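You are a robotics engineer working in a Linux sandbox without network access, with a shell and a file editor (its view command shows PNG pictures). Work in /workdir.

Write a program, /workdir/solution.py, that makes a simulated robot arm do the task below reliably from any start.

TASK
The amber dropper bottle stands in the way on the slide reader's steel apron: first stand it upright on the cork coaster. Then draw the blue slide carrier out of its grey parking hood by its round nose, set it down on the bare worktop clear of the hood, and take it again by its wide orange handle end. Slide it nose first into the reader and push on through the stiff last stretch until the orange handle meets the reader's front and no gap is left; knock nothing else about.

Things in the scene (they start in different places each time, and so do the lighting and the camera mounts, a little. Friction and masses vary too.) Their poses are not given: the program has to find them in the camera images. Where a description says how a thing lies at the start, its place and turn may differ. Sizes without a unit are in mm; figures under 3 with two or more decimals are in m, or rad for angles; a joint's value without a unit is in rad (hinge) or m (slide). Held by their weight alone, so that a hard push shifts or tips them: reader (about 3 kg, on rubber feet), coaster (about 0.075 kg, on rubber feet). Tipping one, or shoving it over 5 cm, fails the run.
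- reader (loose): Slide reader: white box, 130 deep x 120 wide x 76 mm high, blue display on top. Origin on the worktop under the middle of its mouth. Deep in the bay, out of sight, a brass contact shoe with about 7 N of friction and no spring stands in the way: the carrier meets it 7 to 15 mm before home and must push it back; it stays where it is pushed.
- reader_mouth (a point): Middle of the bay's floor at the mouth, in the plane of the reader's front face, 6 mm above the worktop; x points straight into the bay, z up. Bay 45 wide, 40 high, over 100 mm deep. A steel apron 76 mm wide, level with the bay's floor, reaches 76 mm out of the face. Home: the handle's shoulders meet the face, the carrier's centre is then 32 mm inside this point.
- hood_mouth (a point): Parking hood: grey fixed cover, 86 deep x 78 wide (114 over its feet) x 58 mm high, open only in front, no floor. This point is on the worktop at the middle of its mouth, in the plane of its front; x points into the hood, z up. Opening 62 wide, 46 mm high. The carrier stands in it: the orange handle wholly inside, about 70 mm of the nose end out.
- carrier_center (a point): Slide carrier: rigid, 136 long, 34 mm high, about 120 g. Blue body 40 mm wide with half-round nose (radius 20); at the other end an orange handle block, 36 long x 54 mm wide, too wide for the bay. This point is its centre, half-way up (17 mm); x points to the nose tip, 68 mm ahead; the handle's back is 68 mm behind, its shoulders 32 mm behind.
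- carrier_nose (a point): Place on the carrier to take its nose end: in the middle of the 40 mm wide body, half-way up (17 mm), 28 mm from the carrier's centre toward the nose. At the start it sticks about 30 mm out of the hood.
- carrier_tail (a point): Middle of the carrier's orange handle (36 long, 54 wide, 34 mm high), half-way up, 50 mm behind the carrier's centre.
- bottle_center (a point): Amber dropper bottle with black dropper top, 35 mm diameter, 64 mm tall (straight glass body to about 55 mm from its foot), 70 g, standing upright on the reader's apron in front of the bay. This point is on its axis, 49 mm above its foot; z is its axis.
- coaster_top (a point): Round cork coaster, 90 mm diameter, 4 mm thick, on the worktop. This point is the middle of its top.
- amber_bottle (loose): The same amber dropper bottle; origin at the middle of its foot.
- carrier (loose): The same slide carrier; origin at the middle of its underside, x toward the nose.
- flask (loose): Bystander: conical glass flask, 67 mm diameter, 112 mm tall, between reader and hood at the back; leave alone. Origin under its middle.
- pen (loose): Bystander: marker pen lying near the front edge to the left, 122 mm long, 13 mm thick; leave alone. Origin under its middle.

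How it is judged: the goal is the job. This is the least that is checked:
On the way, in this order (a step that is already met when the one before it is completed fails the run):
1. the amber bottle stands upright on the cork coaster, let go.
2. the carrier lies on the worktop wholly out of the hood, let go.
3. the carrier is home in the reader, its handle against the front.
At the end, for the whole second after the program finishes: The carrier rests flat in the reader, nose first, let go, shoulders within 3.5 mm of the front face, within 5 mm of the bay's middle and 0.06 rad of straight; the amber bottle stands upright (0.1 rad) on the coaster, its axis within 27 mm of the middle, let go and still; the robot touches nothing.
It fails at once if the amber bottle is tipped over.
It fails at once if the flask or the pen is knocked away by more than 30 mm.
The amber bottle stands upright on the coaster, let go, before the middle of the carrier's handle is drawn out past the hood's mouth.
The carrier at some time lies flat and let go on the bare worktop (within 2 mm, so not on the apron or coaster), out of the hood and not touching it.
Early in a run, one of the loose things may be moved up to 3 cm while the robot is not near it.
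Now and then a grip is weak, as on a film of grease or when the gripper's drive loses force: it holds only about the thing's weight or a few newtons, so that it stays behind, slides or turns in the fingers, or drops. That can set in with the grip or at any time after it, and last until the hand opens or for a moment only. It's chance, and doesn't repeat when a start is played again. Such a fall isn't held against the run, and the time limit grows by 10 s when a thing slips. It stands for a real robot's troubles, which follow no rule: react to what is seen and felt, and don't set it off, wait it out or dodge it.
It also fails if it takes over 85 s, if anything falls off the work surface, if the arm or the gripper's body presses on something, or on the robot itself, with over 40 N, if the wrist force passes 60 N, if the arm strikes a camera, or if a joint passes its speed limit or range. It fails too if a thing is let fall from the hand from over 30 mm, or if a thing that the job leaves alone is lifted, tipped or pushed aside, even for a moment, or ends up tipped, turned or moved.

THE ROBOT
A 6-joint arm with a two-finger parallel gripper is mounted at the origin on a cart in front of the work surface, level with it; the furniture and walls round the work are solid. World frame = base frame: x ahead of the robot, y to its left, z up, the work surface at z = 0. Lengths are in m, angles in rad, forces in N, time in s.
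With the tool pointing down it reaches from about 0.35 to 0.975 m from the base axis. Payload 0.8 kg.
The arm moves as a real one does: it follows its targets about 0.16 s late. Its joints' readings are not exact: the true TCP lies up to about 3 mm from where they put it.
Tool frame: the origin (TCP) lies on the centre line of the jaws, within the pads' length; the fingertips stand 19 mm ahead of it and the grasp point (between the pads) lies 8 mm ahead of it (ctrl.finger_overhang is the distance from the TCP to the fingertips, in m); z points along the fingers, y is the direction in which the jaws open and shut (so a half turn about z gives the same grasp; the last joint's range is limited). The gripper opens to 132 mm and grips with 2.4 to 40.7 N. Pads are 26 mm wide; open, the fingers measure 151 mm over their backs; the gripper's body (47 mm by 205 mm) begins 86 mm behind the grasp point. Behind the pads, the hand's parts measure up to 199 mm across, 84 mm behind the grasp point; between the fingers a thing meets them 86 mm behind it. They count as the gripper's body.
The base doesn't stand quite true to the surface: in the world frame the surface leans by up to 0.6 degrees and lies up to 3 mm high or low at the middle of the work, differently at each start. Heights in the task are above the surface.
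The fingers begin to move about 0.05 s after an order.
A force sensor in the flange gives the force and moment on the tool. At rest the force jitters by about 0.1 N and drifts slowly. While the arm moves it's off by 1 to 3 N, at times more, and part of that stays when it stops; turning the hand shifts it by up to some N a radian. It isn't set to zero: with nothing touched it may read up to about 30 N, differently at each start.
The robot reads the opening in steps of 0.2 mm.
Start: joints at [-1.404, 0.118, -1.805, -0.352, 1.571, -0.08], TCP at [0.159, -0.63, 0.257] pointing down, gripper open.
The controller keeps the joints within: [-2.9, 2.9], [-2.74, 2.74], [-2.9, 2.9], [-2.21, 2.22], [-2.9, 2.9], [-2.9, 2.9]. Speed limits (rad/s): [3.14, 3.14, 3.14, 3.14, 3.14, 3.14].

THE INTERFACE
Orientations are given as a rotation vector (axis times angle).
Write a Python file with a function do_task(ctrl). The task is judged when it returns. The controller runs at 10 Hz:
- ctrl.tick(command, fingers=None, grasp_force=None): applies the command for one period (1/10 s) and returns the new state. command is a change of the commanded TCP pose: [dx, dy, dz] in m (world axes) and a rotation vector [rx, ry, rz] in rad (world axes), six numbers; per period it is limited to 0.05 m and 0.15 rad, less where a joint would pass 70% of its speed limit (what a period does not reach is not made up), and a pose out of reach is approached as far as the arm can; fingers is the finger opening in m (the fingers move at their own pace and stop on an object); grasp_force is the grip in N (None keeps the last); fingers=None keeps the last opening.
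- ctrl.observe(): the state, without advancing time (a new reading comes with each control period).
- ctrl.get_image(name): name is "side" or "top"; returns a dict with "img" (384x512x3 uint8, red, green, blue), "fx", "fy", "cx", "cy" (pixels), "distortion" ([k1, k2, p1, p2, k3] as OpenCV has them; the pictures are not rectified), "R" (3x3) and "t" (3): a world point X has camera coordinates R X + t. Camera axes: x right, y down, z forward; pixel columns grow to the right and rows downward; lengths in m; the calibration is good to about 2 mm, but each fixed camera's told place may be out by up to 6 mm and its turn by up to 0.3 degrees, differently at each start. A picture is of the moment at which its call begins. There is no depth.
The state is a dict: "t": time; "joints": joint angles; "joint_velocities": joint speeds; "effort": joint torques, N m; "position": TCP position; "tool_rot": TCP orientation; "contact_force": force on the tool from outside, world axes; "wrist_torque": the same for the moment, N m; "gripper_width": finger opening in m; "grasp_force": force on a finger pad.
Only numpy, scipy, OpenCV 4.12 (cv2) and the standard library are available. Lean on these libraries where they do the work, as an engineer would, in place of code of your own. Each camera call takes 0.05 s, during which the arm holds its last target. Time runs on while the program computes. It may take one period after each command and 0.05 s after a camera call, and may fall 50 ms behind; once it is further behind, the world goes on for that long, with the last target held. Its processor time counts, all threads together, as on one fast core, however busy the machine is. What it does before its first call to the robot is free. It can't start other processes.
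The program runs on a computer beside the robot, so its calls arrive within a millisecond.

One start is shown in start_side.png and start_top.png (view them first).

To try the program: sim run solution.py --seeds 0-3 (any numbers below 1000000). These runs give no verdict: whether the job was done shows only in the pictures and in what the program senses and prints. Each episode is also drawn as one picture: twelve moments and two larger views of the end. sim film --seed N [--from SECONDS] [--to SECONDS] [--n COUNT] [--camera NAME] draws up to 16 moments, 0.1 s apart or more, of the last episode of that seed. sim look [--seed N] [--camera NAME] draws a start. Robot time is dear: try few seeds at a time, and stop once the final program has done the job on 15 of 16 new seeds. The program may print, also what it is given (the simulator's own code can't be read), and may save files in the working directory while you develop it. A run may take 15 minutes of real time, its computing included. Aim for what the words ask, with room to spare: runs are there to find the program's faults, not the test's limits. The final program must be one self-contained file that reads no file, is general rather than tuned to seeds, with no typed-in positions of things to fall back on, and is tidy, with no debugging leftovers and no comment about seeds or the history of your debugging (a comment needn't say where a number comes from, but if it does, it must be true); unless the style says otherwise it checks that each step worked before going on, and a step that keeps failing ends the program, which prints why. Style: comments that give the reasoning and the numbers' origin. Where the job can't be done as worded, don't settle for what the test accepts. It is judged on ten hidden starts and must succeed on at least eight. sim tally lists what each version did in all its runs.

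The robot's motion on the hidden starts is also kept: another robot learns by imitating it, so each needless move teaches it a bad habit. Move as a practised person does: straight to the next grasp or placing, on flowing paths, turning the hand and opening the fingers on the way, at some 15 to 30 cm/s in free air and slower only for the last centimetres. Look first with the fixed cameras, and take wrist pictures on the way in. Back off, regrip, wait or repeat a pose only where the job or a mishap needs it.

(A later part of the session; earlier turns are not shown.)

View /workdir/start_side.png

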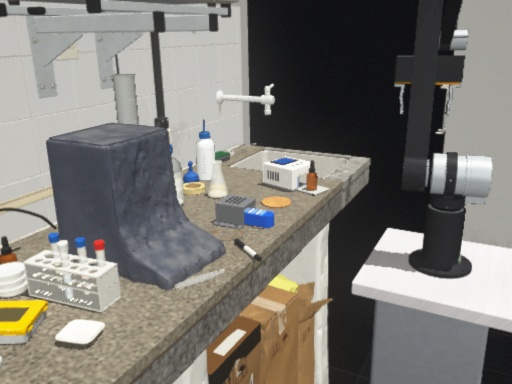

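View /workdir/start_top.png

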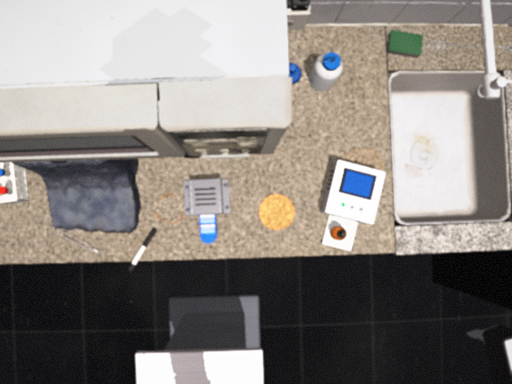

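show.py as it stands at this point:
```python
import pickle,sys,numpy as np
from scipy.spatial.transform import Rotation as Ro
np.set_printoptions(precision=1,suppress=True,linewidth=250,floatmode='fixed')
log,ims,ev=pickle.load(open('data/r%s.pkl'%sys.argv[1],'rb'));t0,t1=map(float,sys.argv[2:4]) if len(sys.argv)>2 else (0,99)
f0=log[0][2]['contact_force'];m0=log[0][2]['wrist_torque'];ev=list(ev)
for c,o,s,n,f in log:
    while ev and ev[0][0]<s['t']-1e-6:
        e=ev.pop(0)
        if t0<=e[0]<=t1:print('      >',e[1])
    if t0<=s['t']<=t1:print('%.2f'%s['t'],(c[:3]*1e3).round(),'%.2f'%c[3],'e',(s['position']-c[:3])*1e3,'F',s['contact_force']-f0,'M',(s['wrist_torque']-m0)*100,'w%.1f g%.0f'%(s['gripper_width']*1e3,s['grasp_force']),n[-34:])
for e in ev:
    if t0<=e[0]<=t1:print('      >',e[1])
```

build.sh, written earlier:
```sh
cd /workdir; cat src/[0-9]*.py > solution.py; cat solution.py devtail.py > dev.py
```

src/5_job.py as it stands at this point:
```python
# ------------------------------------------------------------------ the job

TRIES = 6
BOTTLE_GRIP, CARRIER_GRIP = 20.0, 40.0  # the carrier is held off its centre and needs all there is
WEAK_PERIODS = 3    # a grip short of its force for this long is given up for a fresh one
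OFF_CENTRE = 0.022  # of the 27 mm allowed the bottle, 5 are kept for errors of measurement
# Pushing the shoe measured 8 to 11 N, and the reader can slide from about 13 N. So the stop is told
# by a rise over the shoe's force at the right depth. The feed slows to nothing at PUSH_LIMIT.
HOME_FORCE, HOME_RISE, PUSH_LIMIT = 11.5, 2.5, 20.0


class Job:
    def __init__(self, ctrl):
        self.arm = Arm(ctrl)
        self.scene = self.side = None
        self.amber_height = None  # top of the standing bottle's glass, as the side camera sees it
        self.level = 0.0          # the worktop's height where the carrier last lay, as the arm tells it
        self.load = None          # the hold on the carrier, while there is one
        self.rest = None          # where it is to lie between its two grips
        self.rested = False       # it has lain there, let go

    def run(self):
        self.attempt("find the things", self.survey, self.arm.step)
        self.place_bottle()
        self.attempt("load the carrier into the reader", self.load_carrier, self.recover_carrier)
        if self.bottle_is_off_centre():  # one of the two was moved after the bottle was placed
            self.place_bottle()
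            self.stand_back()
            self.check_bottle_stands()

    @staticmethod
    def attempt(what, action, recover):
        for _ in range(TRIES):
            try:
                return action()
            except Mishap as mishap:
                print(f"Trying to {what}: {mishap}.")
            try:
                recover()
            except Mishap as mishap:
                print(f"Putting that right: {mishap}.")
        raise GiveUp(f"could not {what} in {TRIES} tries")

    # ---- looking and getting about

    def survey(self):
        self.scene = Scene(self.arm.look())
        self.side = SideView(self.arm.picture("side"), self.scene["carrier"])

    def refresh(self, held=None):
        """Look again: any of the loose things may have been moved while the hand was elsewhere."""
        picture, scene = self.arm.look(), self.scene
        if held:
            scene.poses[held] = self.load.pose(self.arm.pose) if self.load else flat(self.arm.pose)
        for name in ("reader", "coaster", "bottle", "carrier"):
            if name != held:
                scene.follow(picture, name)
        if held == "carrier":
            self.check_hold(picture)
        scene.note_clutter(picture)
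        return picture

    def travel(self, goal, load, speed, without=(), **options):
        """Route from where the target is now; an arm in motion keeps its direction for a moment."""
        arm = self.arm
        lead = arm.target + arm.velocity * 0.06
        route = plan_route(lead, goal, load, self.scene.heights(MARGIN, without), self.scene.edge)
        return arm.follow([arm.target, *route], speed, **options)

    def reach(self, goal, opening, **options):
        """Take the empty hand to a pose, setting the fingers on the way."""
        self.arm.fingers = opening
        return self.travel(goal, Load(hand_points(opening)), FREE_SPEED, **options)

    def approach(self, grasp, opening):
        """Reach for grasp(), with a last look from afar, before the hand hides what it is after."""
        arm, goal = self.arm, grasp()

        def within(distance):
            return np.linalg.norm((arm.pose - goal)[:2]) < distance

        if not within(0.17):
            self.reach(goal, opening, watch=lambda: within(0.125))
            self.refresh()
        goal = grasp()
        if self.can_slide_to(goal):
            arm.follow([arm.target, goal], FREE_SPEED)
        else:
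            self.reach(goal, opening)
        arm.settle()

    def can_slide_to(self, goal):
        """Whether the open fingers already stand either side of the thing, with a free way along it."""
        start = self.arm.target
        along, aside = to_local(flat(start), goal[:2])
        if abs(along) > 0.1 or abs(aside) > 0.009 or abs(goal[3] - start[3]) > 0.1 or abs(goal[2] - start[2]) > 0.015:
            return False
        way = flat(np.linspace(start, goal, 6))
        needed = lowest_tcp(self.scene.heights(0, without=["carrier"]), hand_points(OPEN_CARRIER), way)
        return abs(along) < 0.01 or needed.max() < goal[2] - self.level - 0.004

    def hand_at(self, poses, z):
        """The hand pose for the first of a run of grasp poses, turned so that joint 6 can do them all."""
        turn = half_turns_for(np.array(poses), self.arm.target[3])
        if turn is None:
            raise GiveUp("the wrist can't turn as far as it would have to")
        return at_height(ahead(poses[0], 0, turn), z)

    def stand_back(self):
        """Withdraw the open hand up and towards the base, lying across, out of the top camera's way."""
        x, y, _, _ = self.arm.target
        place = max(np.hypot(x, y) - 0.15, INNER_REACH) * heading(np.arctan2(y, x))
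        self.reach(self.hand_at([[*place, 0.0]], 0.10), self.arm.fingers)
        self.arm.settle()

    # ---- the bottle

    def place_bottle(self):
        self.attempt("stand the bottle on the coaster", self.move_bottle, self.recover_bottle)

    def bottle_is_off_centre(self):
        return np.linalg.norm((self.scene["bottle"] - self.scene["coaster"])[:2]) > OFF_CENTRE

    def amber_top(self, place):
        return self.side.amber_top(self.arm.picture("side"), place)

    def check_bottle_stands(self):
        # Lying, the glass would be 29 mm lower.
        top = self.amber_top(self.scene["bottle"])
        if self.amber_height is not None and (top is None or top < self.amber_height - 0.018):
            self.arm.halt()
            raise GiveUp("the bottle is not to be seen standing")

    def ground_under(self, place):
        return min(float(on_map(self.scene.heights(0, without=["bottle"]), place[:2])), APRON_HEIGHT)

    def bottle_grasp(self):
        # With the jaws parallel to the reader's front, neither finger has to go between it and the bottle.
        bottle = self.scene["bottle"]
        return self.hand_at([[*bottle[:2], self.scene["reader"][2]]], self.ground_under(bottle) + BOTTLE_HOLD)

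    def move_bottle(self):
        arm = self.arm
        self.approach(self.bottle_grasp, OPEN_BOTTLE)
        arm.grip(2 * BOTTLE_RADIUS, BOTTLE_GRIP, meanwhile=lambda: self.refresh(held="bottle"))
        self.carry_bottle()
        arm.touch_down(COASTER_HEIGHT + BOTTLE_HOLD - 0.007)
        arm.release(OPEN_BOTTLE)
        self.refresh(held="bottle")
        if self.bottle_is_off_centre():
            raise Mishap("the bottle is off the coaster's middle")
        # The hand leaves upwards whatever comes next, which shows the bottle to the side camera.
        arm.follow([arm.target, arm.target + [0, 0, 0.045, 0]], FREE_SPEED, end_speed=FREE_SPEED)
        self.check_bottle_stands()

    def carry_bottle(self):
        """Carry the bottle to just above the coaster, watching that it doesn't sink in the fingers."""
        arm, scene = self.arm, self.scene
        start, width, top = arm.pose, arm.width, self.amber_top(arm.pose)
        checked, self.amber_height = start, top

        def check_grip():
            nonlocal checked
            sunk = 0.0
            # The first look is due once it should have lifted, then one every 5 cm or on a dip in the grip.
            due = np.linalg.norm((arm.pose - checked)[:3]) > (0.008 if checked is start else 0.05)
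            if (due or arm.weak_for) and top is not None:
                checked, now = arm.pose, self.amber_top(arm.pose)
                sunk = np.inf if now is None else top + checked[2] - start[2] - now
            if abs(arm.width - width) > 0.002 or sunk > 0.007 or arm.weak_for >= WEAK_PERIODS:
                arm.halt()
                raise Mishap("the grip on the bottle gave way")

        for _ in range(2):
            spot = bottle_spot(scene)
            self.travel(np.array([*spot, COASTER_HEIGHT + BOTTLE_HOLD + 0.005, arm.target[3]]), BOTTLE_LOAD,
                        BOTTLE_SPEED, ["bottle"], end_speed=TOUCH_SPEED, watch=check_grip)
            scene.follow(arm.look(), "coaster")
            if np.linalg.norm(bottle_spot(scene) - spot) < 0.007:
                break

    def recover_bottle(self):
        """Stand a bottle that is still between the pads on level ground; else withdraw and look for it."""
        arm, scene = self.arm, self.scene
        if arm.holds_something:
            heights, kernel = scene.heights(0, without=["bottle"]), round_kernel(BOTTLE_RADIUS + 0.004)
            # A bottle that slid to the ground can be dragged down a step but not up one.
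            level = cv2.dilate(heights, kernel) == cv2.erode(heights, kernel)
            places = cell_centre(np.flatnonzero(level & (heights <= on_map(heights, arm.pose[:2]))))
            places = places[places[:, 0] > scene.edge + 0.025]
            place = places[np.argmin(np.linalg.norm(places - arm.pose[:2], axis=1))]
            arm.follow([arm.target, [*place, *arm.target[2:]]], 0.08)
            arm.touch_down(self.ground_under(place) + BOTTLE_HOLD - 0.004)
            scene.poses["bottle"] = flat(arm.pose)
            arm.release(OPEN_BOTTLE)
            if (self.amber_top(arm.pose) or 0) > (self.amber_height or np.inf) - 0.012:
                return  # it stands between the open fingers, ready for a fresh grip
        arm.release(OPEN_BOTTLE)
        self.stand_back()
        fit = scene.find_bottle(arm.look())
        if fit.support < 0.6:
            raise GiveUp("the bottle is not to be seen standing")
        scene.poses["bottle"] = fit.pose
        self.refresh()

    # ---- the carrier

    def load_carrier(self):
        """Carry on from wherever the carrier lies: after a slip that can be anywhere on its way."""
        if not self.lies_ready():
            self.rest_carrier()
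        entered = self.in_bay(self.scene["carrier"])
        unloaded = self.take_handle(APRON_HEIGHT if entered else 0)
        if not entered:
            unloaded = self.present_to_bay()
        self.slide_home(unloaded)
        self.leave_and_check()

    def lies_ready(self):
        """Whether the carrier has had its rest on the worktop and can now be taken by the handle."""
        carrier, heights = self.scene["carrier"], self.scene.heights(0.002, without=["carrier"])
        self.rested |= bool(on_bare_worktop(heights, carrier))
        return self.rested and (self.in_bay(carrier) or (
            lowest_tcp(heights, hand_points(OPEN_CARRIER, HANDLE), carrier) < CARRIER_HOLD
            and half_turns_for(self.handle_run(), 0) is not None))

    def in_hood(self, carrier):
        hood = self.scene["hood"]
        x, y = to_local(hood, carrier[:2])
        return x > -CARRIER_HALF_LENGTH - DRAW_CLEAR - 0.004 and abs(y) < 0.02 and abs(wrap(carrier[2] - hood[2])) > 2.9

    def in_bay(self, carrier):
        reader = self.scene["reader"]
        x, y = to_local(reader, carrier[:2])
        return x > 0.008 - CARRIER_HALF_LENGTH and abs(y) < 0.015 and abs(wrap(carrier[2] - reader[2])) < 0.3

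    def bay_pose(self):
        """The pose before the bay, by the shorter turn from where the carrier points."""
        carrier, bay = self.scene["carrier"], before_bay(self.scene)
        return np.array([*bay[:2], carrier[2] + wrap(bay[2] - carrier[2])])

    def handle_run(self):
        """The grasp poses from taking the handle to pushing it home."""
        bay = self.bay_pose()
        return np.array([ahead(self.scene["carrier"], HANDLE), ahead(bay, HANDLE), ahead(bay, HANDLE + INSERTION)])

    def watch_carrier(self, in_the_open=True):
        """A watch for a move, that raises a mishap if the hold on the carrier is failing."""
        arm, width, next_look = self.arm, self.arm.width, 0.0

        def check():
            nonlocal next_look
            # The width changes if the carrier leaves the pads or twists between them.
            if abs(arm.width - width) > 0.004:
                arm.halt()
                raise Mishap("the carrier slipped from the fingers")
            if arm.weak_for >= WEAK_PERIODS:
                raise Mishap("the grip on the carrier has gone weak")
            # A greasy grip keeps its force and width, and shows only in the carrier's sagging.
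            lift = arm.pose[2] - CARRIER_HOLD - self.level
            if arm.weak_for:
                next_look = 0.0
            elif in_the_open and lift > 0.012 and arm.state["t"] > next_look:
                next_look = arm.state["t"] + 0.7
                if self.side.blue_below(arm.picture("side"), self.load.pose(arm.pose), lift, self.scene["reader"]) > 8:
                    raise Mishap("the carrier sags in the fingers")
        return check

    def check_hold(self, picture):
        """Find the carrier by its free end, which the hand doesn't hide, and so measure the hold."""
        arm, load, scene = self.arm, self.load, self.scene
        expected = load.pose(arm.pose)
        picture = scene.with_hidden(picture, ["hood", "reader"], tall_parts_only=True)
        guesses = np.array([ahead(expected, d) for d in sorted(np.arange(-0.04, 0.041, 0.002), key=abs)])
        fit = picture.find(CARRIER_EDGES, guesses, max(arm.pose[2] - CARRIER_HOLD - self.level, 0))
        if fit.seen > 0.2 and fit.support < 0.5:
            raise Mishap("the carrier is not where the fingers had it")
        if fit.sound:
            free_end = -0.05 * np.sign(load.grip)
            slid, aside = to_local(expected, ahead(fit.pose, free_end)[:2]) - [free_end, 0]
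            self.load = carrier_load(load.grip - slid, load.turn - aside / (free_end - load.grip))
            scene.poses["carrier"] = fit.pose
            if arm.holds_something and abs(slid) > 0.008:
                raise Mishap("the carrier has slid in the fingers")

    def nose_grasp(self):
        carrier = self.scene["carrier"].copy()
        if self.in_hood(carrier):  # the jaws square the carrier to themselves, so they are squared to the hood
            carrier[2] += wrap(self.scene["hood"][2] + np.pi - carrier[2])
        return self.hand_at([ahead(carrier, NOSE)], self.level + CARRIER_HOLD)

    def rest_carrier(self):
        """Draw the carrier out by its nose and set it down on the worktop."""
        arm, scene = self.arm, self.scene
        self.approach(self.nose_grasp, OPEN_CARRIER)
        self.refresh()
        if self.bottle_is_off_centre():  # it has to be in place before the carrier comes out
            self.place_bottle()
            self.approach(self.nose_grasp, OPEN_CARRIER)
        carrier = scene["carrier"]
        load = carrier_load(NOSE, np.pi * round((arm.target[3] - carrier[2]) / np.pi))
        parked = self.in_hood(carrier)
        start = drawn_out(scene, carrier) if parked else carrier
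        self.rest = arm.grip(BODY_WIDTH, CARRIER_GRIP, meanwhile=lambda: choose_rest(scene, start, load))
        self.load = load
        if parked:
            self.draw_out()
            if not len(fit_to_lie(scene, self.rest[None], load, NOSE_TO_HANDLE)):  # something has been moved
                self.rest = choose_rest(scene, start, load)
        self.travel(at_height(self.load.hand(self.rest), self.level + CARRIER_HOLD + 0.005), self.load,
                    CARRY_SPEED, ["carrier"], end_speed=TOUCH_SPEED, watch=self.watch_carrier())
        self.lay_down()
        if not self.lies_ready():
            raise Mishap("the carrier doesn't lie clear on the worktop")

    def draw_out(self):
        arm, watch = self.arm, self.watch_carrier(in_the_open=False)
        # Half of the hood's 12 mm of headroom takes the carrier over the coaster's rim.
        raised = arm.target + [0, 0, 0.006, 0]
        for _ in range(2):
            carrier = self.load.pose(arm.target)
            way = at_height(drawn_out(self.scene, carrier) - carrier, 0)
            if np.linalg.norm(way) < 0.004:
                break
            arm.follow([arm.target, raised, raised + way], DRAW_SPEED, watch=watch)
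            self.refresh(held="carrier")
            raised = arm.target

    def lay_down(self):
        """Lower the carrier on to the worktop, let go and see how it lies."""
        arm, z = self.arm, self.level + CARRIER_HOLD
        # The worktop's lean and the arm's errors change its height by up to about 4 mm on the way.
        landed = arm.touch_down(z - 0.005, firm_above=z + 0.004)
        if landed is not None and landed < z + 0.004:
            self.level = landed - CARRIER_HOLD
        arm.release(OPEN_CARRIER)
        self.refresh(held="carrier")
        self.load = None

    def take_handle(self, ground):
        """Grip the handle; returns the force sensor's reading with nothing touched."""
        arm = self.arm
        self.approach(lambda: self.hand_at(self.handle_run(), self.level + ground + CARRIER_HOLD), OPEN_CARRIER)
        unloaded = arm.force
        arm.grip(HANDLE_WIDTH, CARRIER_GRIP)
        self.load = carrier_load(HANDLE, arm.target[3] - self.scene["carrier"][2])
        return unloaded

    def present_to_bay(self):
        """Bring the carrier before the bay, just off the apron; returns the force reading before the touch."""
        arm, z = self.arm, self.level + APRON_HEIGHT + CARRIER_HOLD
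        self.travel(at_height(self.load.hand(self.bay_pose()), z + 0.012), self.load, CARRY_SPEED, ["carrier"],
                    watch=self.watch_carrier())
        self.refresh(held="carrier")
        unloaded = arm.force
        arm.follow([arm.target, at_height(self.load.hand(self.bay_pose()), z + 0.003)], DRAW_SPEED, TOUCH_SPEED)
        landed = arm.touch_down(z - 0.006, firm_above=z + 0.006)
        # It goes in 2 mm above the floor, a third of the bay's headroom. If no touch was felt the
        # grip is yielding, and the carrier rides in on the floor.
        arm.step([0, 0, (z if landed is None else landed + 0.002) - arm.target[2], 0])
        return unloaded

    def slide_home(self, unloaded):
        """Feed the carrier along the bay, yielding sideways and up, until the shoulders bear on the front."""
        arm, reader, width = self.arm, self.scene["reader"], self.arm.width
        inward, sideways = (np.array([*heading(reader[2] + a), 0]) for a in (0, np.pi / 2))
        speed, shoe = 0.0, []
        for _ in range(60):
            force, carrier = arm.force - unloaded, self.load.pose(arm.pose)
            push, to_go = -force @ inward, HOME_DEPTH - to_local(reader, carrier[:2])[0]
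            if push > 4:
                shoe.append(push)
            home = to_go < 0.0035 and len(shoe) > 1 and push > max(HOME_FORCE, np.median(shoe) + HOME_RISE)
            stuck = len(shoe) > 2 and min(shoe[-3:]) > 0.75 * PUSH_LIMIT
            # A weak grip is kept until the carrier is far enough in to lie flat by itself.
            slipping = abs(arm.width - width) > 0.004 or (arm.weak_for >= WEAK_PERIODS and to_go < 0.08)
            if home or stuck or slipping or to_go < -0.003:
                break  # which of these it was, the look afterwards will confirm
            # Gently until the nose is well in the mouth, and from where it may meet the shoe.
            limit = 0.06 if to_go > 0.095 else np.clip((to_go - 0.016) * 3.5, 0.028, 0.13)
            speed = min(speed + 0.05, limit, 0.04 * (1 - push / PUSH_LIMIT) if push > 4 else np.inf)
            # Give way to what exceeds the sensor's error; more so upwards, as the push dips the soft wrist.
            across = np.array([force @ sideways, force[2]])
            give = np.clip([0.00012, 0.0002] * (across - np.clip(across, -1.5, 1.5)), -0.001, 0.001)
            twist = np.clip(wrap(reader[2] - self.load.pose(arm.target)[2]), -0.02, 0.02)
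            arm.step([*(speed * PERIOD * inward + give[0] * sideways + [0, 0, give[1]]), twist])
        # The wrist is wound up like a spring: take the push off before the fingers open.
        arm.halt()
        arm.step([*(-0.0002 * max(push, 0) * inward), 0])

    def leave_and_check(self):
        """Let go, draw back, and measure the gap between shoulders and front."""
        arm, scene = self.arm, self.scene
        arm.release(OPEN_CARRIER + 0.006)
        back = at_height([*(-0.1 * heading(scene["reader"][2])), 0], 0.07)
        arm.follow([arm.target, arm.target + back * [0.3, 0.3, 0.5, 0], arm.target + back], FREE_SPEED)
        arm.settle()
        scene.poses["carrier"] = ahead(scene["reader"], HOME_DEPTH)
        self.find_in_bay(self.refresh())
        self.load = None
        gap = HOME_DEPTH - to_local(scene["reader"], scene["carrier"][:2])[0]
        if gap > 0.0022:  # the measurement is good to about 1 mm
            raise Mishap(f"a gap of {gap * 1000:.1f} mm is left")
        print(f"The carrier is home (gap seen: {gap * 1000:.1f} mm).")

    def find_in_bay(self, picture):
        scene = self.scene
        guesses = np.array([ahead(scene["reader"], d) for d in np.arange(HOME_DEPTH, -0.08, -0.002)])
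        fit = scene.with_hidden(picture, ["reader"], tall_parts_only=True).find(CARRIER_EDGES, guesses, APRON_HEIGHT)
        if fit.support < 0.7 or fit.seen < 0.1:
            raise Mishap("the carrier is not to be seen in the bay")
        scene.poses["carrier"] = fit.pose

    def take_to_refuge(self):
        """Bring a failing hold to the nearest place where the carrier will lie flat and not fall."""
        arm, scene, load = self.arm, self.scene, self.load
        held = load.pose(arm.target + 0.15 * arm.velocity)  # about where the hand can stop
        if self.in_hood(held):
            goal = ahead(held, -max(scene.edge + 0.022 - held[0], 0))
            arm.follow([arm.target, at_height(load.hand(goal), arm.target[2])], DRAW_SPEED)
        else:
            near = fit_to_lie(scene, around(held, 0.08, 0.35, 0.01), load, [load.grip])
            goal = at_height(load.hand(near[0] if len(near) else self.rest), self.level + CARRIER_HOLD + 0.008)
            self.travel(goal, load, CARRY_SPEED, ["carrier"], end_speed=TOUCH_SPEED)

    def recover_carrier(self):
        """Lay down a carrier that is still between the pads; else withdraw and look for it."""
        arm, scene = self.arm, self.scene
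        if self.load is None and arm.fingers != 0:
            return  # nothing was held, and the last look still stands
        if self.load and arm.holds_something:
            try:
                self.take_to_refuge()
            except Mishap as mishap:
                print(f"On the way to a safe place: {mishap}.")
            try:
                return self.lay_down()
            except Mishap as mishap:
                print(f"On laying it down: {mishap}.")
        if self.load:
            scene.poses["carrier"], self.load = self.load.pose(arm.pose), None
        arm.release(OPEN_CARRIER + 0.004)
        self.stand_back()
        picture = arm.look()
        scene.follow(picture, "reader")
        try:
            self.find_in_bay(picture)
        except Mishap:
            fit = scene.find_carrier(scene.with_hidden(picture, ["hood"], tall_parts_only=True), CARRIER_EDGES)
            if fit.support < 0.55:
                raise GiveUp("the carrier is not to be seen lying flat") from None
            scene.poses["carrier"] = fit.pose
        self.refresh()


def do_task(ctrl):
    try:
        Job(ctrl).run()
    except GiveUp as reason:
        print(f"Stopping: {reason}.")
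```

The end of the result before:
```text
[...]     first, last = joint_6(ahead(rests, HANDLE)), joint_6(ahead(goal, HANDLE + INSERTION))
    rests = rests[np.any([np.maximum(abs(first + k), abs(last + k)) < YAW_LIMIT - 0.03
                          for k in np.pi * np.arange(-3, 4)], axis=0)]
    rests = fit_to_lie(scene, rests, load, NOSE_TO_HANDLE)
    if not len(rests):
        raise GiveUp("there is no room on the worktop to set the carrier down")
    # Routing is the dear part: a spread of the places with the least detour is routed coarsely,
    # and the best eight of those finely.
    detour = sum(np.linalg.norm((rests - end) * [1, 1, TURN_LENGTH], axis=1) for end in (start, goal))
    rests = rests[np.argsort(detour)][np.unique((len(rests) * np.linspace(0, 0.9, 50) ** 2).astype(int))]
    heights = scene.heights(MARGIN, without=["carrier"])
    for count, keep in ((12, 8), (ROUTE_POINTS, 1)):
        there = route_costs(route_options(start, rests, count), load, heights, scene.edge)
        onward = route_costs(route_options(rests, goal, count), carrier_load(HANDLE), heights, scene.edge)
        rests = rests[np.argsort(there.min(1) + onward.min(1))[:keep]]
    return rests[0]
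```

```bash
cd /workdir && sed -i 's/if gap > 0.0022:  # the measurement is good to about 1 mm/if gap > 0.0026:  # flush handles measured up to 1.9 mm/' src/5_job.py && sh build.sh && sim run dev.py --seeds 1-4
```

```text
seed 1: ran (23.65 s)
  peaks (forces smoothed over 0.04 s; joint_speed as a share of its limit): {'wrist_N': 16.43, 'joint_speed': 0.29}
  printed:
    22.2 The carrier is home (gap seen: 2.4 mm).
    hold ['[ 28.4 -11.3]', '[ 29.  -10.7]', '[-49.9   7.3]'] land ['45.2', '32.1', '38.6'] offset [ -4.8   7.4   0.  -12.9]
    blue ['[ 1 -2]'] 0/13 0/12 0/13 0/18 0/21 | amber 64.0@47.5 78.0@62.7 77.0@61.9 76.0@60.7 77.0@60.1 64.0@63.5
    weak [] stalls []
    log 4170
seed 2: ran (27.65 s)
  peaks (forces smoothed over 0.04 s; joint_speed as a share of its limit): {'wrist_N': 18.66, 'joint_speed': 0.45}
  printed:
    26.2 The carrier is home (gap seen: -2.0 mm).
    hold ['[29.2 -3.8]', '[30.2 -1.1]', '[-51.9  -0.1]'] land ['47.1', '31.2', '36.2'] offset [  2.4   0.7   0.  -11.3]
    blue ['[-1  1]'] 0/16 0/14 0/15 0/20 0/20 0/19 0/19 | amber 53.0@48.0 66.0@60.4 67.0@61.7 66.0@61.4 65.0@60.0 52.0@63.3
    weak [] stalls []
    log 2663
seed 3: ran (27.9 s)
  peaks (forces smoothed over 0.04 s; joint_speed as a share of its limit): {'wrist_N': 15.32, 'joint_speed': 0.37}
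  printed:
    16.4 Trying to load the carrier into the reader: the grip on the carrier has gone weak.
    26.5 The carrier is home (gap seen: 0.4 mm).
    hold ['[28.9 -1.2]', '[ 29.6 -46.8]', '[-45.1  35.9]', '[-51.4  -0.3]'] land ['45.5', '30.7', '33.4', '40.1'] offset [ -0.8  -4.4   0.  -12.7]
    blue ['[-2 -1]'] 0/13 0/14 0/15 0/13 0/17 0/20 0/23 0/22 | amber 65.0@47.6 80.0@62.8 78.0@61.8 77.0@61.1 76.0@60.7 61.0@64.1
    weak [] stalls []
    log 3151
seed 4: ran (25.05 s)
  peaks (forces smoothed over 0.04 s; joint_speed as a share of its limit): {'wrist_N': 14.59, 'joint_speed': 0.27}
  printed:
    23.6 The carrier is home (gap seen: 1.7 mm).
    hold ['[26.1 -6.6]', '[ 29.1 -24.6]', '[-50.9   3.2]'] land ['45.3', '31.4', '38.5'] offset [ -7.2   3.9   0.  -18. ]
    blue ['[-3 -2]'] 0/18 0/71 0/77 0/81 0/45 0/13 0/19 | amber 61.0@47.5 69.0@56.3 75.0@62.6 74.0@61.2 74.0@60.5 74.0@59.8 60.0@62.1
    weak [] stalls []
    log 0020
seed 1 drawn, picture: /workdir/pics/film_19_1.png
seed 2 drawn, picture: /workdir/pics/film_19_2.png
seed 3 drawn, picture: /workdir/pics/film_19_3.png
seed 4 drawn, picture: /workdir/pics/film_19_4.png
4 run
```

```bash
cd /workdir && cat g.py; python3 g.py 4170 2663 3151 0020; python3 show.py 4170 18.5 23.7; python3 show.py 0020 20.5 25.1
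```

View /workdir/T.png

```text
import pickle,sys,cv2,numpy as np
T=[]
for t in sys.argv[1:]:
    log,ims,ev=pickle.load(open('data/r%s.pkl'%t,'rb'));print(t,[e[1] for e in ev if 'PLATE' in e[1] and e[0]>1][-9:],[e[1] for e in ev][-7:],sep='\n')
    im=ims[-2][2]['img'];r,g,b=cv2.split(im.astype(float));m=cv2.blur((r-b)*(r-g>70),(11,11));y,x=np.unravel_index(m[:,250:].argmax(),m[:,250:].shape);x+=250
    T.append(cv2.resize(im[y-24:y+24,x-24:x+24,::-1],None,fx=8,fy=8,interpolation=cv2.INTER_CUBIC))
cv2.imwrite('T.png',np.hstack(T))
4170
["fit ['PLATE_EDGES'] [ 517.3 -293.9   77.2] d[-0.1  0.   3.4] sup 1.00 seen 0.94", "fit ['PLATE_EDGES'] [ 547.5 -150.8   77.1] d[ 0.  -0.5 -2.1] sup 0.96 seen 0.99", "fit ['PLATE_EDGES'] [ 553.5 -150.3   75.9] d[-0.1  0.  -0.7] sup 0.96 seen 0.99", "fit ['PLATE_EDGES'] [ 521.2 -101.4   21. ] d[ 0.6 -0.9  0.7] sup 1.00 seen 1.00", "fit ['PLATE_EDGES'] [ 4.63e+02 -3.00e-01 -4.06e+01] d[0.1 0.2 0.7] sup 1.00 seen 1.00", "fit ['PLATE_EDGES'] [385.6   3.2 -38.6] d[0.  0.1 1.5] sup 0.99 seen 1.00", "fit ['PLATE_EDGES'] [  428.4   -49.5 -1192. ] d[-0.4 -0.  -1.9] sup 1.00 seen 0.85", "fit ['PLATE_EDGES'] [  425.9  -301.5 -3032.4] d[0.3 1.6 1. ] sup 0.98 seen 0.86", "fit ['PLATE_EDGES'] [  443.5  -309.9 -3063.2] d[ 0.  -0.2 -1.4] sup 1.00 seen 0.86"]
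['touch_down 38.6', "fit ['PLATE_EDGES'] [  443.5  -309.9 -3063.2] d[ 0.  -0.2 -1.4] sup 1.00 seen 0.86", "fit ['READER_EDGES'] [ 563.9 -295.7   75. ] d[ 0.1  0.1 -1.2] sup 0.91 seen 0.89", "fit ['COASTER_EDGES'] [ 553.9 -150.    -0. ] d[-0. -0.  0.] sup 1.00 seen 1.00", "fit ['BOTTLE_EDGES'] [ 555.3 -150.2   75.9] d[ 0.1  0.  -0. ] sup 1.00 seen 1.00", "fit ['CARRIER_EDGES'] [ 593.7 -296.8   89.6] d[-1.9 -3.5 13.4] sup 1.00 seen 0.36", "fit ['CARRIER_EDGES'] [ 593.5 -296.    88.4] d[-2.2 -2.7 13.4] sup 1.00 seen 0.36"]
2663
["fit ['PLATE_EDGES'] [ 579.6 -353.9 -335.5] d[1.2 0.4 2.6] sup 1.00 seen 0.96", "fit ['PLATE_EDGES'] [ 487.9 -219.6 -332.7] d[ 0.2 -0.5 -0.1] sup 1.00 seen 0.99", "fit ['PLATE_EDGES'] [ 488.7 -215.2 -336.6] d[-0.   0.2 -1.5] sup 1.00 seen 1.00", "fit ['PLATE_EDGES'] [ 486.6  -55.2 -278.8] d[ 0.4 -0.6  1.7] sup 0.99 seen 1.00", "fit ['PLATE_EDGES'] [ 481.6   54.8 -235.5] d[0.5 1.  1.3] sup 0.96 seen 0.96", "fit ['PLATE_EDGES'] [ 411.4   73.1 -235.1] d[-0.1 -0.  -3.9] sup 1.00 seen 0.99", "fit ['PLATE_EDGES'] [ 426.2   -9.4 -790.2] d[-0.4 -0.  -1. ] sup 1.00 seen 0.96", "fit ['PLATE_EDGES'] [ 491.2 -317.3 -298. ] d[-0.7 -0.1  5.1] sup 1.00 seen 0.96", "fit ['PLATE_EDGES'] [ 500.2 -322.5 -336.9] d[-0.2 -0.1 -0.5] sup 1.00 seen 0.96"]
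['touch_down 36.2', "fit ['PLATE_EDGES'] [ 500.2 -322.5 -336.9] d[-0.2 -0.1 -0.5] sup 1.00 seen 0.96", "fit ['READER_EDGES'] [ 617.7 -360.3 -335.7] d[ 0.1 -0.2  1.1] sup 0.89 seen 0.68", "fit ['COASTER_EDGES'] [ 488.9 -214.5    0. ] d[0. 0. 0.] sup 1.00 seen 0.86", "fit ['BOTTLE_EDGES'] [ 489.5 -215.  -336.6] d[-0.  -0.2 -0. ] sup 1.00 seen 1.00", "fit ['CARRIER_EDGES'] [ 649.1 -375.7 -327.9] d[ 1.3 -4.9  8.8] sup 1.00 seen 0.35", "fit ['CARRIER_EDGES'] [ 648.6 -374.7 -327.8] d[ 0.7 -3.9  9. ] sup 1.00 seen 0.35"]
3151
["fit ['PLATE_EDGES'] [ 526.9 -264.3  -84.3] d[ 0.2 -0.1  4. ] sup 1.00 seen 0.96", "fit ['PLATE_EDGES'] [ 460.8 -160.3  -82.6] d[ 0.2 -0.  -1.1] sup 0.99 seen 1.00", "fit ['PLATE_EDGES'] [ 465.3 -158.5  -86.3] d[-0.  -0.2  0.4] sup 0.99 seen 1.00", "fit ['PLATE_EDGES'] [ 442.4    7.3 -163.7] d[-0.1 -0.2  1.6] sup 1.00 seen 0.99", "fit ['PLATE_EDGES'] [ 364.6   19.4 -168.3] d[-0.6  0.2 -1.5] sup 0.97 seen 1.00", "fit ['PLATE_EDGES'] [  452.   -349.6 -1178.2] d[-0.1 -0.3  2.3] sup 1.00 seen 0.90", "fit ['PLATE_EDGES'] [  480.6  -394.  -1171.6] d[-0.2 -0.2 -1.3] sup 1.00 seen 0.92", "fit ['PLATE_EDGES'] [  429.7  -252.5 -3223.4] d[ 0.7  0.8 -4.3] sup 1.00 seen 0.99", "fit ['PLATE_EDGES'] [  447.5  -252.5 -3226.8] d[0.2 0.3 1.9] sup 1.00 seen 0.99"]
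['touch_down 40.1', "fit ['PLATE_EDGES'] [  447.5  -252.5 -3226.8] d[0.2 0.3 1.9] sup 1.00 seen 0.99", "fit ['READER_EDGES'] [ 569.3 -261.9  -88.5] d[ 0.4 -0.1  0.2] sup 0.95 seen 0.87", "fit ['COASTER_EDGES'] [ 464.8 -157.2    0. ] d[ 0.1  0.2 -0. ] sup 1.00 seen 0.64", "fit ['BOTTLE_EDGES'] [ 467.7 -158.4  -86.3] d[-0.4  0.1  0. ] sup 1.00 seen 0.25", "fit ['CARRIER_EDGES'] [ 600.9 -267.7  -83.5] d[ 0.  -3.1  5.2] sup 1.00 seen 0.36", "fit ['CARRIER_EDGES'] [ 600.6 -267.2  -83.9] d[-0.6 -2.4  4.7] sup 1.00 seen 0.36"]
0020
["fit ['PLATE_EDGES'] [ 357.  -405.1 -611.6] d[ -7.1   4.6 -15.5] sup 0.98 seen 0.88", "fit ['PLATE_EDGES'] [ 475.2 -368.9 -320.1] d[-0.5 -0.7 -0.8] sup 1.00 seen 0.90", "fit ['PLATE_EDGES'] [ 461.9 -129.4 -317.1] d[ 1.9 -1.5 -1.7] sup 0.97 seen 1.00", "fit ['PLATE_EDGES'] [ 457.7 -125.8 -317.8] d[-0.   0.1  0.8] sup 1.00 seen 1.00", "fit ['PLATE_EDGES'] [ 440.5   33.4 -163.9] d[ 1.2 -1.4  0.3] sup 1.00 seen 0.99", "fit ['PLATE_EDGES'] [ 360.3   47.3 -165.2] d[-0.1  0.8 -0.2] sup 0.99 seen 1.00", "fit ['PLATE_EDGES'] [  507.2  -244.3 -2756.8] d[-2.3  1.5 -0.8] sup 0.97 seen 0.85", "fit ['PLATE_EDGES'] [  383.1  -338.6 -3431. ] d[-0.2  0.4  3.6] sup 1.00 seen 0.93", "fit ['PLATE_EDGES'] [  399.2  -351.3 -3464.1] d[-0.1  0.2 -3.8] sup 1.00 seen 0.93"]
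['touch_down 38.5', "fit ['PLATE_EDGES'] [  399.2  -351.3 -3464.1] d[-0.1  0.2 -3.8] sup 1.00 seen 0.93", "fit ['READER_EDGES'] [ 517.4 -385.6 -315.8] d[ 0.1 -0.   0.5] sup 0.88 seen 0.86", "fit ['COASTER_EDGES'] [ 456.6 -124.2    0. ] d[ 0.   0.1 -0. ] sup 0.99 seen 1.00", "fit ['BOTTLE_EDGES'] [ 461.1 -127.6 -317.8] d[ 0.1 -0.1 -0. ] sup 0.96 seen 1.00", "fit ['CARRIER_EDGES'] [ 545.  -399.6 -308. ] d[-2.6 -4.1  8.3] sup 1.00 seen 0.36", "fit ['CARRIER_EDGES'] [ 545.1 -398.5 -308.3] d[-2.7 -2.9  7.5] sup 0.97 seen 0.36"]
18.50 [ 436.0 -313.0   41.0] -3.05 e [ 2.0 -1.6 -2.2] F [-6.8  1.2  4.3] M [-22.1 -21.3  18.6] w53.9 g40 load_carrier/present_to_bay
18.60 [ 441.0 -313.0   41.0] -3.05 e [-3.1 -0.8 -2.5] F [-6.4  1.2  2.6] M [-26.0 -25.0  17.9] w53.9 g40 load_carrier/slide_home
18.70 [ 447.0 -313.0   41.0] -3.05 e [-8.9 -1.7 -2.3] F [-6.7  1.7  3.0] M [-9.1 -4.7 18.7] w53.9 g40 load_carrier/slide_home
18.80 [ 453.0 -312.0   42.0] -3.05 e [-12.3  -1.6  -1.6] F [-6.4  1.4 -0.6] M [-14.1   1.5  18.0] w53.9 g40 load_carrier/slide_home
18.90 [ 459.0 -312.0   42.0] -3.05 e [-11.7  -1.3  -0.3] F [-6.2  0.9  0.3] M [-12.6  -1.2  19.7] w53.9 g40 load_carrier/slide_home
19.00 [ 465.0 -311.0   42.0] -3.05 e [-10.4  -1.6   0.8] F [-6.6  1.8 -1.1] M [-13.6  -2.6  18.7] w53.9 g40 load_carrier/slide_home
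19.10 [ 471.0 -311.0   42.0] -3.05 e [-9.9 -1.2  0.6] F [-6.3  1.9 -1.0] M [-12.1  -1.5  18.8] w53.9 g40 load_carrier/slide_home
19.20 [ 482.0 -310.0   42.0] -3.05 e [-14.3  -1.4   0.3] F [-7.0  1.0 -0.5] M [-12.9   1.0  18.9] w53.9 g40 load_carrier/slide_home
19.30 [ 495.0 -309.0   42.0] -3.05 e [-17.7  -1.6   0.2] F [-6.6  1.1 -1.5] M [-12.8  -0.0  18.9] w53.9 g40 load_carrier/slide_home
19.40 [ 508.0 -308.0   41.0] -3.05 e [-18.7  -1.7   0.4] F [-5.6  0.3 -0.8] M [-13.3  -0.5  19.7] w53.9 g40 load_carrier/slide_home
19.50 [ 521.0 -307.0   41.0] -3.05 e [-18.9  -1.7   0.5] F [-6.4  2.0 -0.0] M [-12.3  -1.2  18.4] w53.9 g40 load_carrier/slide_home
19.60 [ 532.0 -306.0   41.0] -3.05 e [-17.7  -1.5   0.4] F [-6.6  1.1  0.3] M [-12.0  -2.2  19.1] w53.9 g40 load_carrier/slide_home
19.70 [ 539.0 -306.0   41.0] -3.05 e [-13.0  -1.1   0.5] F [-6.9  0.3  0.1] M [-12.1  -4.5  18.7] w53.9 g40 load_carrier/slide_home
19.80 [ 542.0 -305.0   41.0] -3.05 e [-7.1 -0.3  0.6] F [-4.8  0.4 -0.4] M [-12.5  -5.3  18.7] w53.9 g40 load_carrier/slide_home
19.90 [ 545.0 -305.0   41.0] -3.05 e [-6.5 -0.8 -0.1] F [-8.7  1.6  0.4] M [-17.1  38.8  22.2] w53.9 g40 load_carrier/slide_home
20.00 [ 548.0 -305.0   41.0] -3.05 e [-9.1 -2.4 -2.1] F [-9.7  1.6 -0.2] M [-9.7 57.5 25.3] w53.9 g40 load_carrier/slide_home
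20.10 [ 551.0 -305.0   41.0] -3.05 e [-11.1  -3.6  -2.5] F [-15.5   3.2   3.0] M [ 18.0 128.6  42.4] w53.9 g40 load_carrier/slide_home
20.20 [ 553.0 -304.0   42.0] -3.05 e [-10.8  -4.1  -2.6] F [-14.9   3.4   3.9] M [ 11.8 130.4  38.0] w53.9 g40 load_carrier/slide_home
20.30 [ 555.0 -304.0   42.0] -3.05 e [-10.9  -4.3  -3.0] F [-15.1   2.6   2.5] M [ 12.4 130.3  38.4] w53.9 g40 load_carrier/slide_home
20.40 [ 557.0 -304.0   42.0] -3.05 e [-11.0  -4.2  -3.0] F [-15.1   2.3   2.5] M [ 12.2 130.1  38.2] w53.9 g40 load_carrier/slide_home
20.50 [ 560.0 -304.0   42.0] -3.05 e [-11.1  -4.2  -3.1] F [-14.5   2.6   2.5] M [  9.7 129.6  37.5] w53.9 g40 load_carrier/slide_home
20.60 [ 562.0 -304.0   43.0] -3.05 e [-12.3  -4.3  -3.5] F [-18.8   4.0   5.8] M [ 37.6 180.8  37.0] w53.9 g40 load_carrier/slide_home
20.70 [ 550.0 -308.0   39.0] -3.05 e [ 0.1 -0.0 -0.3] F [-20.3   4.9   8.3] M [ 55.4 212.0  29.6] w53.9 g40 load_carrier/slide_home/halt
20.80 [ 547.0 -308.0   39.0] -3.05 e [ 2.6  0.1 -0.5] F [-18.5   5.7   6.5] M [ 69.4 194.3  21.0] w53.9 g40 load_carrier/slide_home
20.90 [ 547.0 -308.0   39.0] -3.05 e [7.6 2.3 0.8] F [-6.7 -1.7 -2.1] M [-13.8 -11.2  18.8] w58.4 g0 ad_carrier/leave_and_check/release
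21.00 [ 547.0 -308.0   39.0] -3.05 e [8.6 0.9 3.0] F [-5.7  1.8  1.3] M [-19.0 -12.3  17.9] w73.9 g0 ad_carrier/leave_and_check/release
21.10 [ 547.0 -308.0   39.0] -3.05 e [ 5.2  2.9 -0.0] F [-6.0  1.5  0.2] M [-14.1  -4.7  18.4] w77.5 g0 ad_carrier/leave_and_check/release
21.20 [ 545.0 -308.0   42.0] -3.05 e [ 7.3  5.3 -2.3] F [-5.3  2.6 -0.1] M [ -3.4 -14.0  18.5] w77.9 g0 oad_carrier/leave_and_check/follow
21.30 [ 539.0 -309.0   49.0] -3.05 e [ 9.1  2.7 -7.3] F [-5.6  1.3  0.4] M [-16.3  -6.6  18.8] w77.9 g0 oad_carrier/leave_and_check/follow
21.40 [ 528.0 -310.0   61.0] -3.05 e [ 14.8   4.4 -13.8] F [-6.1  0.9  0.2] M [ -8.8 -12.1  19.0] w77.9 g0 oad_carrier/leave_and_check/follow
21.50 [ 513.0 -311.0   75.0] -3.05 e [ 20.1   3.0 -18.0] F [-6.4  1.2 -0.8] M [-12.3  -9.4  18.0] w77.9 g0 oad_carrier/leave_and_check/follow
21.60 [ 493.0 -312.0   86.0] -3.05 e [ 27.1   2.7 -15.1] F [-7.5  0.3  0.2] M [-12.7  -9.2  19.0] w77.9 g0 oad_carrier/leave_and_check/follow
21.70 [ 477.0 -314.0   94.0] -3.05 e [ 26.9   2.0 -11.4] F [-5.5  1.2  1.7] M [-12.3  -7.0  18.4] w77.9 g0 oad_carrier/leave_and_check/follow
21.80 [ 464.0 -315.0  101.0] -3.05 e [21.6 -0.1 -8.5] F [-5.6  2.2  1.6] M [-12.5  -5.3  18.5] w77.9 g0 oad_carrier/leave_and_check/follow
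21.90 [ 455.0 -315.0  105.0] -3.05 e [15.8 -1.7 -5.7] F [-7.5  0.6  0.9] M [-10.7  -5.6  18.9] w77.9 g0 oad_carrier/leave_and_check/follow
22.00 [ 449.0 -316.0  108.0] -3.05 e [ 8.6 -4.5 -3.1] F [-6.2  1.6  0.2] M [-10.1  -6.9  18.4] w77.9 g0 oad_carrier/leave_and_check/follow
22.10 [ 447.0 -316.0  109.0] -3.05 e [ 3.0 -4.7 -1.0] F [-5.9  2.1  0.8] M [-12.5  -4.5  17.9] w77.9 g0 oad_carrier/leave_and_check/follow
22.20 [ 447.0 -316.0  109.0] -3.05 e [ 1.8 -1.0  0.2] F [-5.9  1.2  0.9] M [-12.1  -6.7  19.4] w77.9 g0 oad_carrier/leave_and_check/settle
      > fit ['PLATE_EDGES'] [  443.5  -309.9 -3063.2] d[ 0.  -0.2 -1.4] sup 1.00 seen 0.86
      > fit ['READER_EDGES'] [ 563.9 -295.7   75. ] d[ 0.1  0.1 -1.2] sup 0.91 seen 0.89
      > fit ['COASTER_EDGES'] [ 553.9 -150.    -0. ] d[-0. -0.  0.] sup 1.00 seen 1.00
      > fit ['BOTTLE_EDGES'] [ 555.3 -150.2   75.9] d[ 0.1  0.  -0. ] sup 1.00 seen 1.00
      > fit ['CARRIER_EDGES'] [ 593.7 -296.8   89.6] d[-1.9 -3.5 13.4] sup 1.00 seen 0.36
      > fit ['CARRIER_EDGES'] [ 593.5 -296.    88.4] d[-2.2 -2.7 13.4] sup 1.00 seen 0.36
20.50 [ 441.0 -362.0   42.0] -3.44 e [-13.7   4.2  -0.1] F [ 1.4  4.5 -0.8] M [21.3 16.3 -7.4] w53.9 g40 load_carrier/slide_home
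20.60 [ 453.0 -366.0   42.0] -3.44 e [-17.2   5.4  -0.2] F [ 2.3  4.7 -1.4] M [21.8 15.4 -7.1] w53.9 g40 load_carrier/slide_home
20.70 [ 466.0 -370.0   42.0] -3.44 e [-18.0   5.5   0.2] F [ 2.1  4.7 -1.8] M [19.7 14.1 -7.2] w53.9 g40 load_carrier/slide_home
20.80 [ 478.0 -374.0   42.0] -3.44 e [-18.2   5.4   0.4] F [ 2.0  4.2 -0.6] M [20.1 13.1 -7.9] w53.9 g40 load_carrier/slide_home
20.90 [ 489.0 -378.0   42.0] -3.44 e [-17.1   5.2   0.3] F [ 1.9  4.5 -1.5] M [21.4 13.9 -7.6] w53.9 g40 load_carrier/slide_home
21.00 [ 496.0 -380.0   42.0] -3.44 e [-12.6   3.8   0.4] F [ 2.1  5.1 -1.6] M [20.1 11.2 -7.2] w53.9 g40 load_carrier/slide_home
21.10 [ 498.0 -381.0   42.0] -3.44 e [-7.1  2.1  0.5] F [ 2.1  5.5 -1.0] M [20.6 11.0 -6.9] w53.9 g40 load_carrier/slide_home
21.20 [ 501.0 -382.0   42.0] -3.44 e [-6.1  1.2  0.0] F [ 1.0  6.0 -1.7] M [32.1 41.2 -6.9] w53.9 g40 load_carrier/slide_home
21.30 [ 504.0 -383.0   42.0] -3.44 e [-8.9  1.3 -2.3] F [-4.3  8.2  2.3] M [65.5 98.4  1.9] w53.9 g40 load_carrier/slide_home
21.40 [ 506.0 -383.0   42.0] -3.44 e [-9.2  1.2 -2.7] F [-5.3  8.7  2.3] M [ 79.4 114.8   7.9] w53.9 g40 load_carrier/slide_home
21.50 [ 508.0 -384.0   43.0] -3.44 e [-9.2  1.2 -3.1] F [-5.9  9.3  2.5] M [ 80.9 116.7   8.9] w53.9 g40 load_carrier/slide_home
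21.60 [ 511.0 -385.0   43.0] -3.44 e [-9.1  1.2 -3.4] F [-5.8  8.5  2.6] M [ 79.7 117.3   8.2] w53.9 g40 load_carrier/slide_home
21.70 [ 513.0 -385.0   44.0] -3.44 e [-9.3  1.3 -3.7] F [-5.4  8.5  2.1] M [ 79.1 117.6   7.6] w53.9 g40 load_carrier/slide_home
21.80 [ 515.0 -386.0   44.0] -3.44 e [-10.2   1.6  -4.2] F [-7.9 10.6  4.3] M [106.9 153.5   6.7] w53.9 g40 load_carrier/slide_home
21.90 [ 517.0 -387.0   45.0] -3.44 e [-11.6   2.0  -5.8] F [-9.4 11.6  4.8] M [122.8 180.6   5.7] w53.9 g40 load_carrier/slide_home
22.00 [ 505.0 -385.0   39.0] -3.44 e [ 0.1 -0.1 -0.4] F [-9.4 11.5  4.9] M [123.1 183.8   3.8] w53.9 g40 load_carrier/slide_home/halt
22.10 [ 503.0 -384.0   39.0] -3.44 e [ 2.5 -1.0 -0.6] F [-7.7 10.5  3.7] M [108.5 158.7   0.5] w53.9 g40 load_carrier/slide_home
22.20 [ 503.0 -384.0   39.0] -3.44 e [ 6.8 -0.4  0.9] F [ 3.7  5.4 -2.2] M [18.2  3.7 -7.7] w58.2 g0 ad_carrier/leave_and_check/release
22.30 [ 503.0 -384.0   39.0] -3.44 e [9.7 0.6 3.3] F [ 3.6  4.3 -0.4] M [16.4  3.9 -6.6] w73.9 g0 ad_carrier/leave_and_check/release
22.40 [ 503.0 -384.0   39.0] -3.44 e [ 6.4  3.9 -0.5] F [2.9 5.3 0.3] M [19.3  5.9 -7.3] w77.5 g0 ad_carrier/leave_and_check/release
22.50 [ 501.0 -383.0   42.0] -3.44 e [ 7.8  3.5 -2.1] F [ 3.1  5.4 -0.0] M [17.0  3.4 -6.8] w77.9 g0 oad_carrier/leave_and_check/follow
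22.60 [ 495.0 -381.0   49.0] -3.44 e [10.5  1.4 -7.2] F [ 3.5  5.2 -0.6] M [19.0  0.8 -7.4] w77.9 g0 oad_carrier/leave_and_check/follow
22.70 [ 485.0 -378.0   61.0] -3.44 e [ 12.5  -3.4 -13.6] F [ 2.8  4.5 -0.0] M [16.3  1.5 -7.8] w77.9 g0 oad_carrier/leave_and_check/follow
22.80 [ 470.0 -373.0   75.0] -3.44 e [ 17.5  -6.9 -17.9] F [1.3 5.2 1.0] M [18.3  1.6 -7.5] w77.9 g0 oad_carrier/leave_and_check/follow
22.90 [ 452.0 -367.0   86.0] -3.44 e [ 23.6 -10.2 -15.0] F [3.6 4.4 0.1] M [16.5  1.9 -8.1] w77.9 g0 oad_carrier/leave_and_check/follow
23.00 [ 436.0 -362.0   94.0] -3.44 e [ 23.5 -10.6 -11.2] F [2.3 5.4 0.0] M [18.2  5.0 -8.2] w77.9 g0 oad_carrier/leave_and_check/follow
23.10 [ 424.0 -358.0  101.0] -3.44 e [19.5 -9.5 -8.4] F [ 1.9  5.7 -0.4] M [19.7  5.2 -8.3] w77.9 g0 oad_carrier/leave_and_check/follow
23.20 [ 415.0 -355.0  105.0] -3.44 e [14.1 -8.7 -5.5] F [ 2.4  6.5 -0.3] M [18.5  6.9 -8.0] w77.9 g0 oad_carrier/leave_and_check/follow
23.30 [ 409.0 -353.0  108.0] -3.44 e [ 8.4 -7.7 -2.8] F [2.3 6.0 0.1] M [18.1  7.9 -8.3] w77.9 g0 oad_carrier/leave_and_check/follow
23.40 [ 408.0 -353.0  109.0] -3.44 e [ 2.5 -6.5 -0.6] F [ 2.5  4.9 -0.5] M [19.2  6.5 -8.1] w77.9 g0 oad_carrier/leave_and_check/follow
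23.50 [ 408.0 -353.0  109.0] -3.44 e [-2.0 -5.7  0.5] F [1.7 4.8 0.1] M [11.8 12.1 -8.4] w77.9 g0 oad_carrier/leave_and_check/settle
23.60 [ 408.0 -353.0  109.0] -3.44 e [ 0.3 -1.3  0.7] F [ 2.8  5.3 -0.4] M [22.9  1.3 -7.3] w77.9 g0 oad_carrier/leave_and_check/settle
      > fit ['PLATE_EDGES'] [  399.2  -351.3 -3464.1] d[-0.1  0.2 -3.8] sup 1.00 seen 0.93
      > fit ['READER_EDGES'] [ 517.4 -385.6 -315.8] d[ 0.1 -0.   0.5] sup 0.88 seen 0.86
      > fit ['COASTER_EDGES'] [ 456.6 -124.2    0. ] d[ 0.   0.1 -0. ] sup 0.99 seen 1.00
      > fit ['BOTTLE_EDGES'] [ 461.1 -127.6 -317.8] d[ 0.1 -0.1 -0. ] sup 0.96 seen 1.00
      > fit ['CARRIER_EDGES'] [ 545.  -399.6 -308. ] d[-2.6 -4.1  8.3] sup 1.00 seen 0.36
      > fit ['CARRIER_EDGES'] [ 545.1 -398.5 -308.3] d[-2.7 -2.9  7.5] sup 0.97 seen 0.36
```

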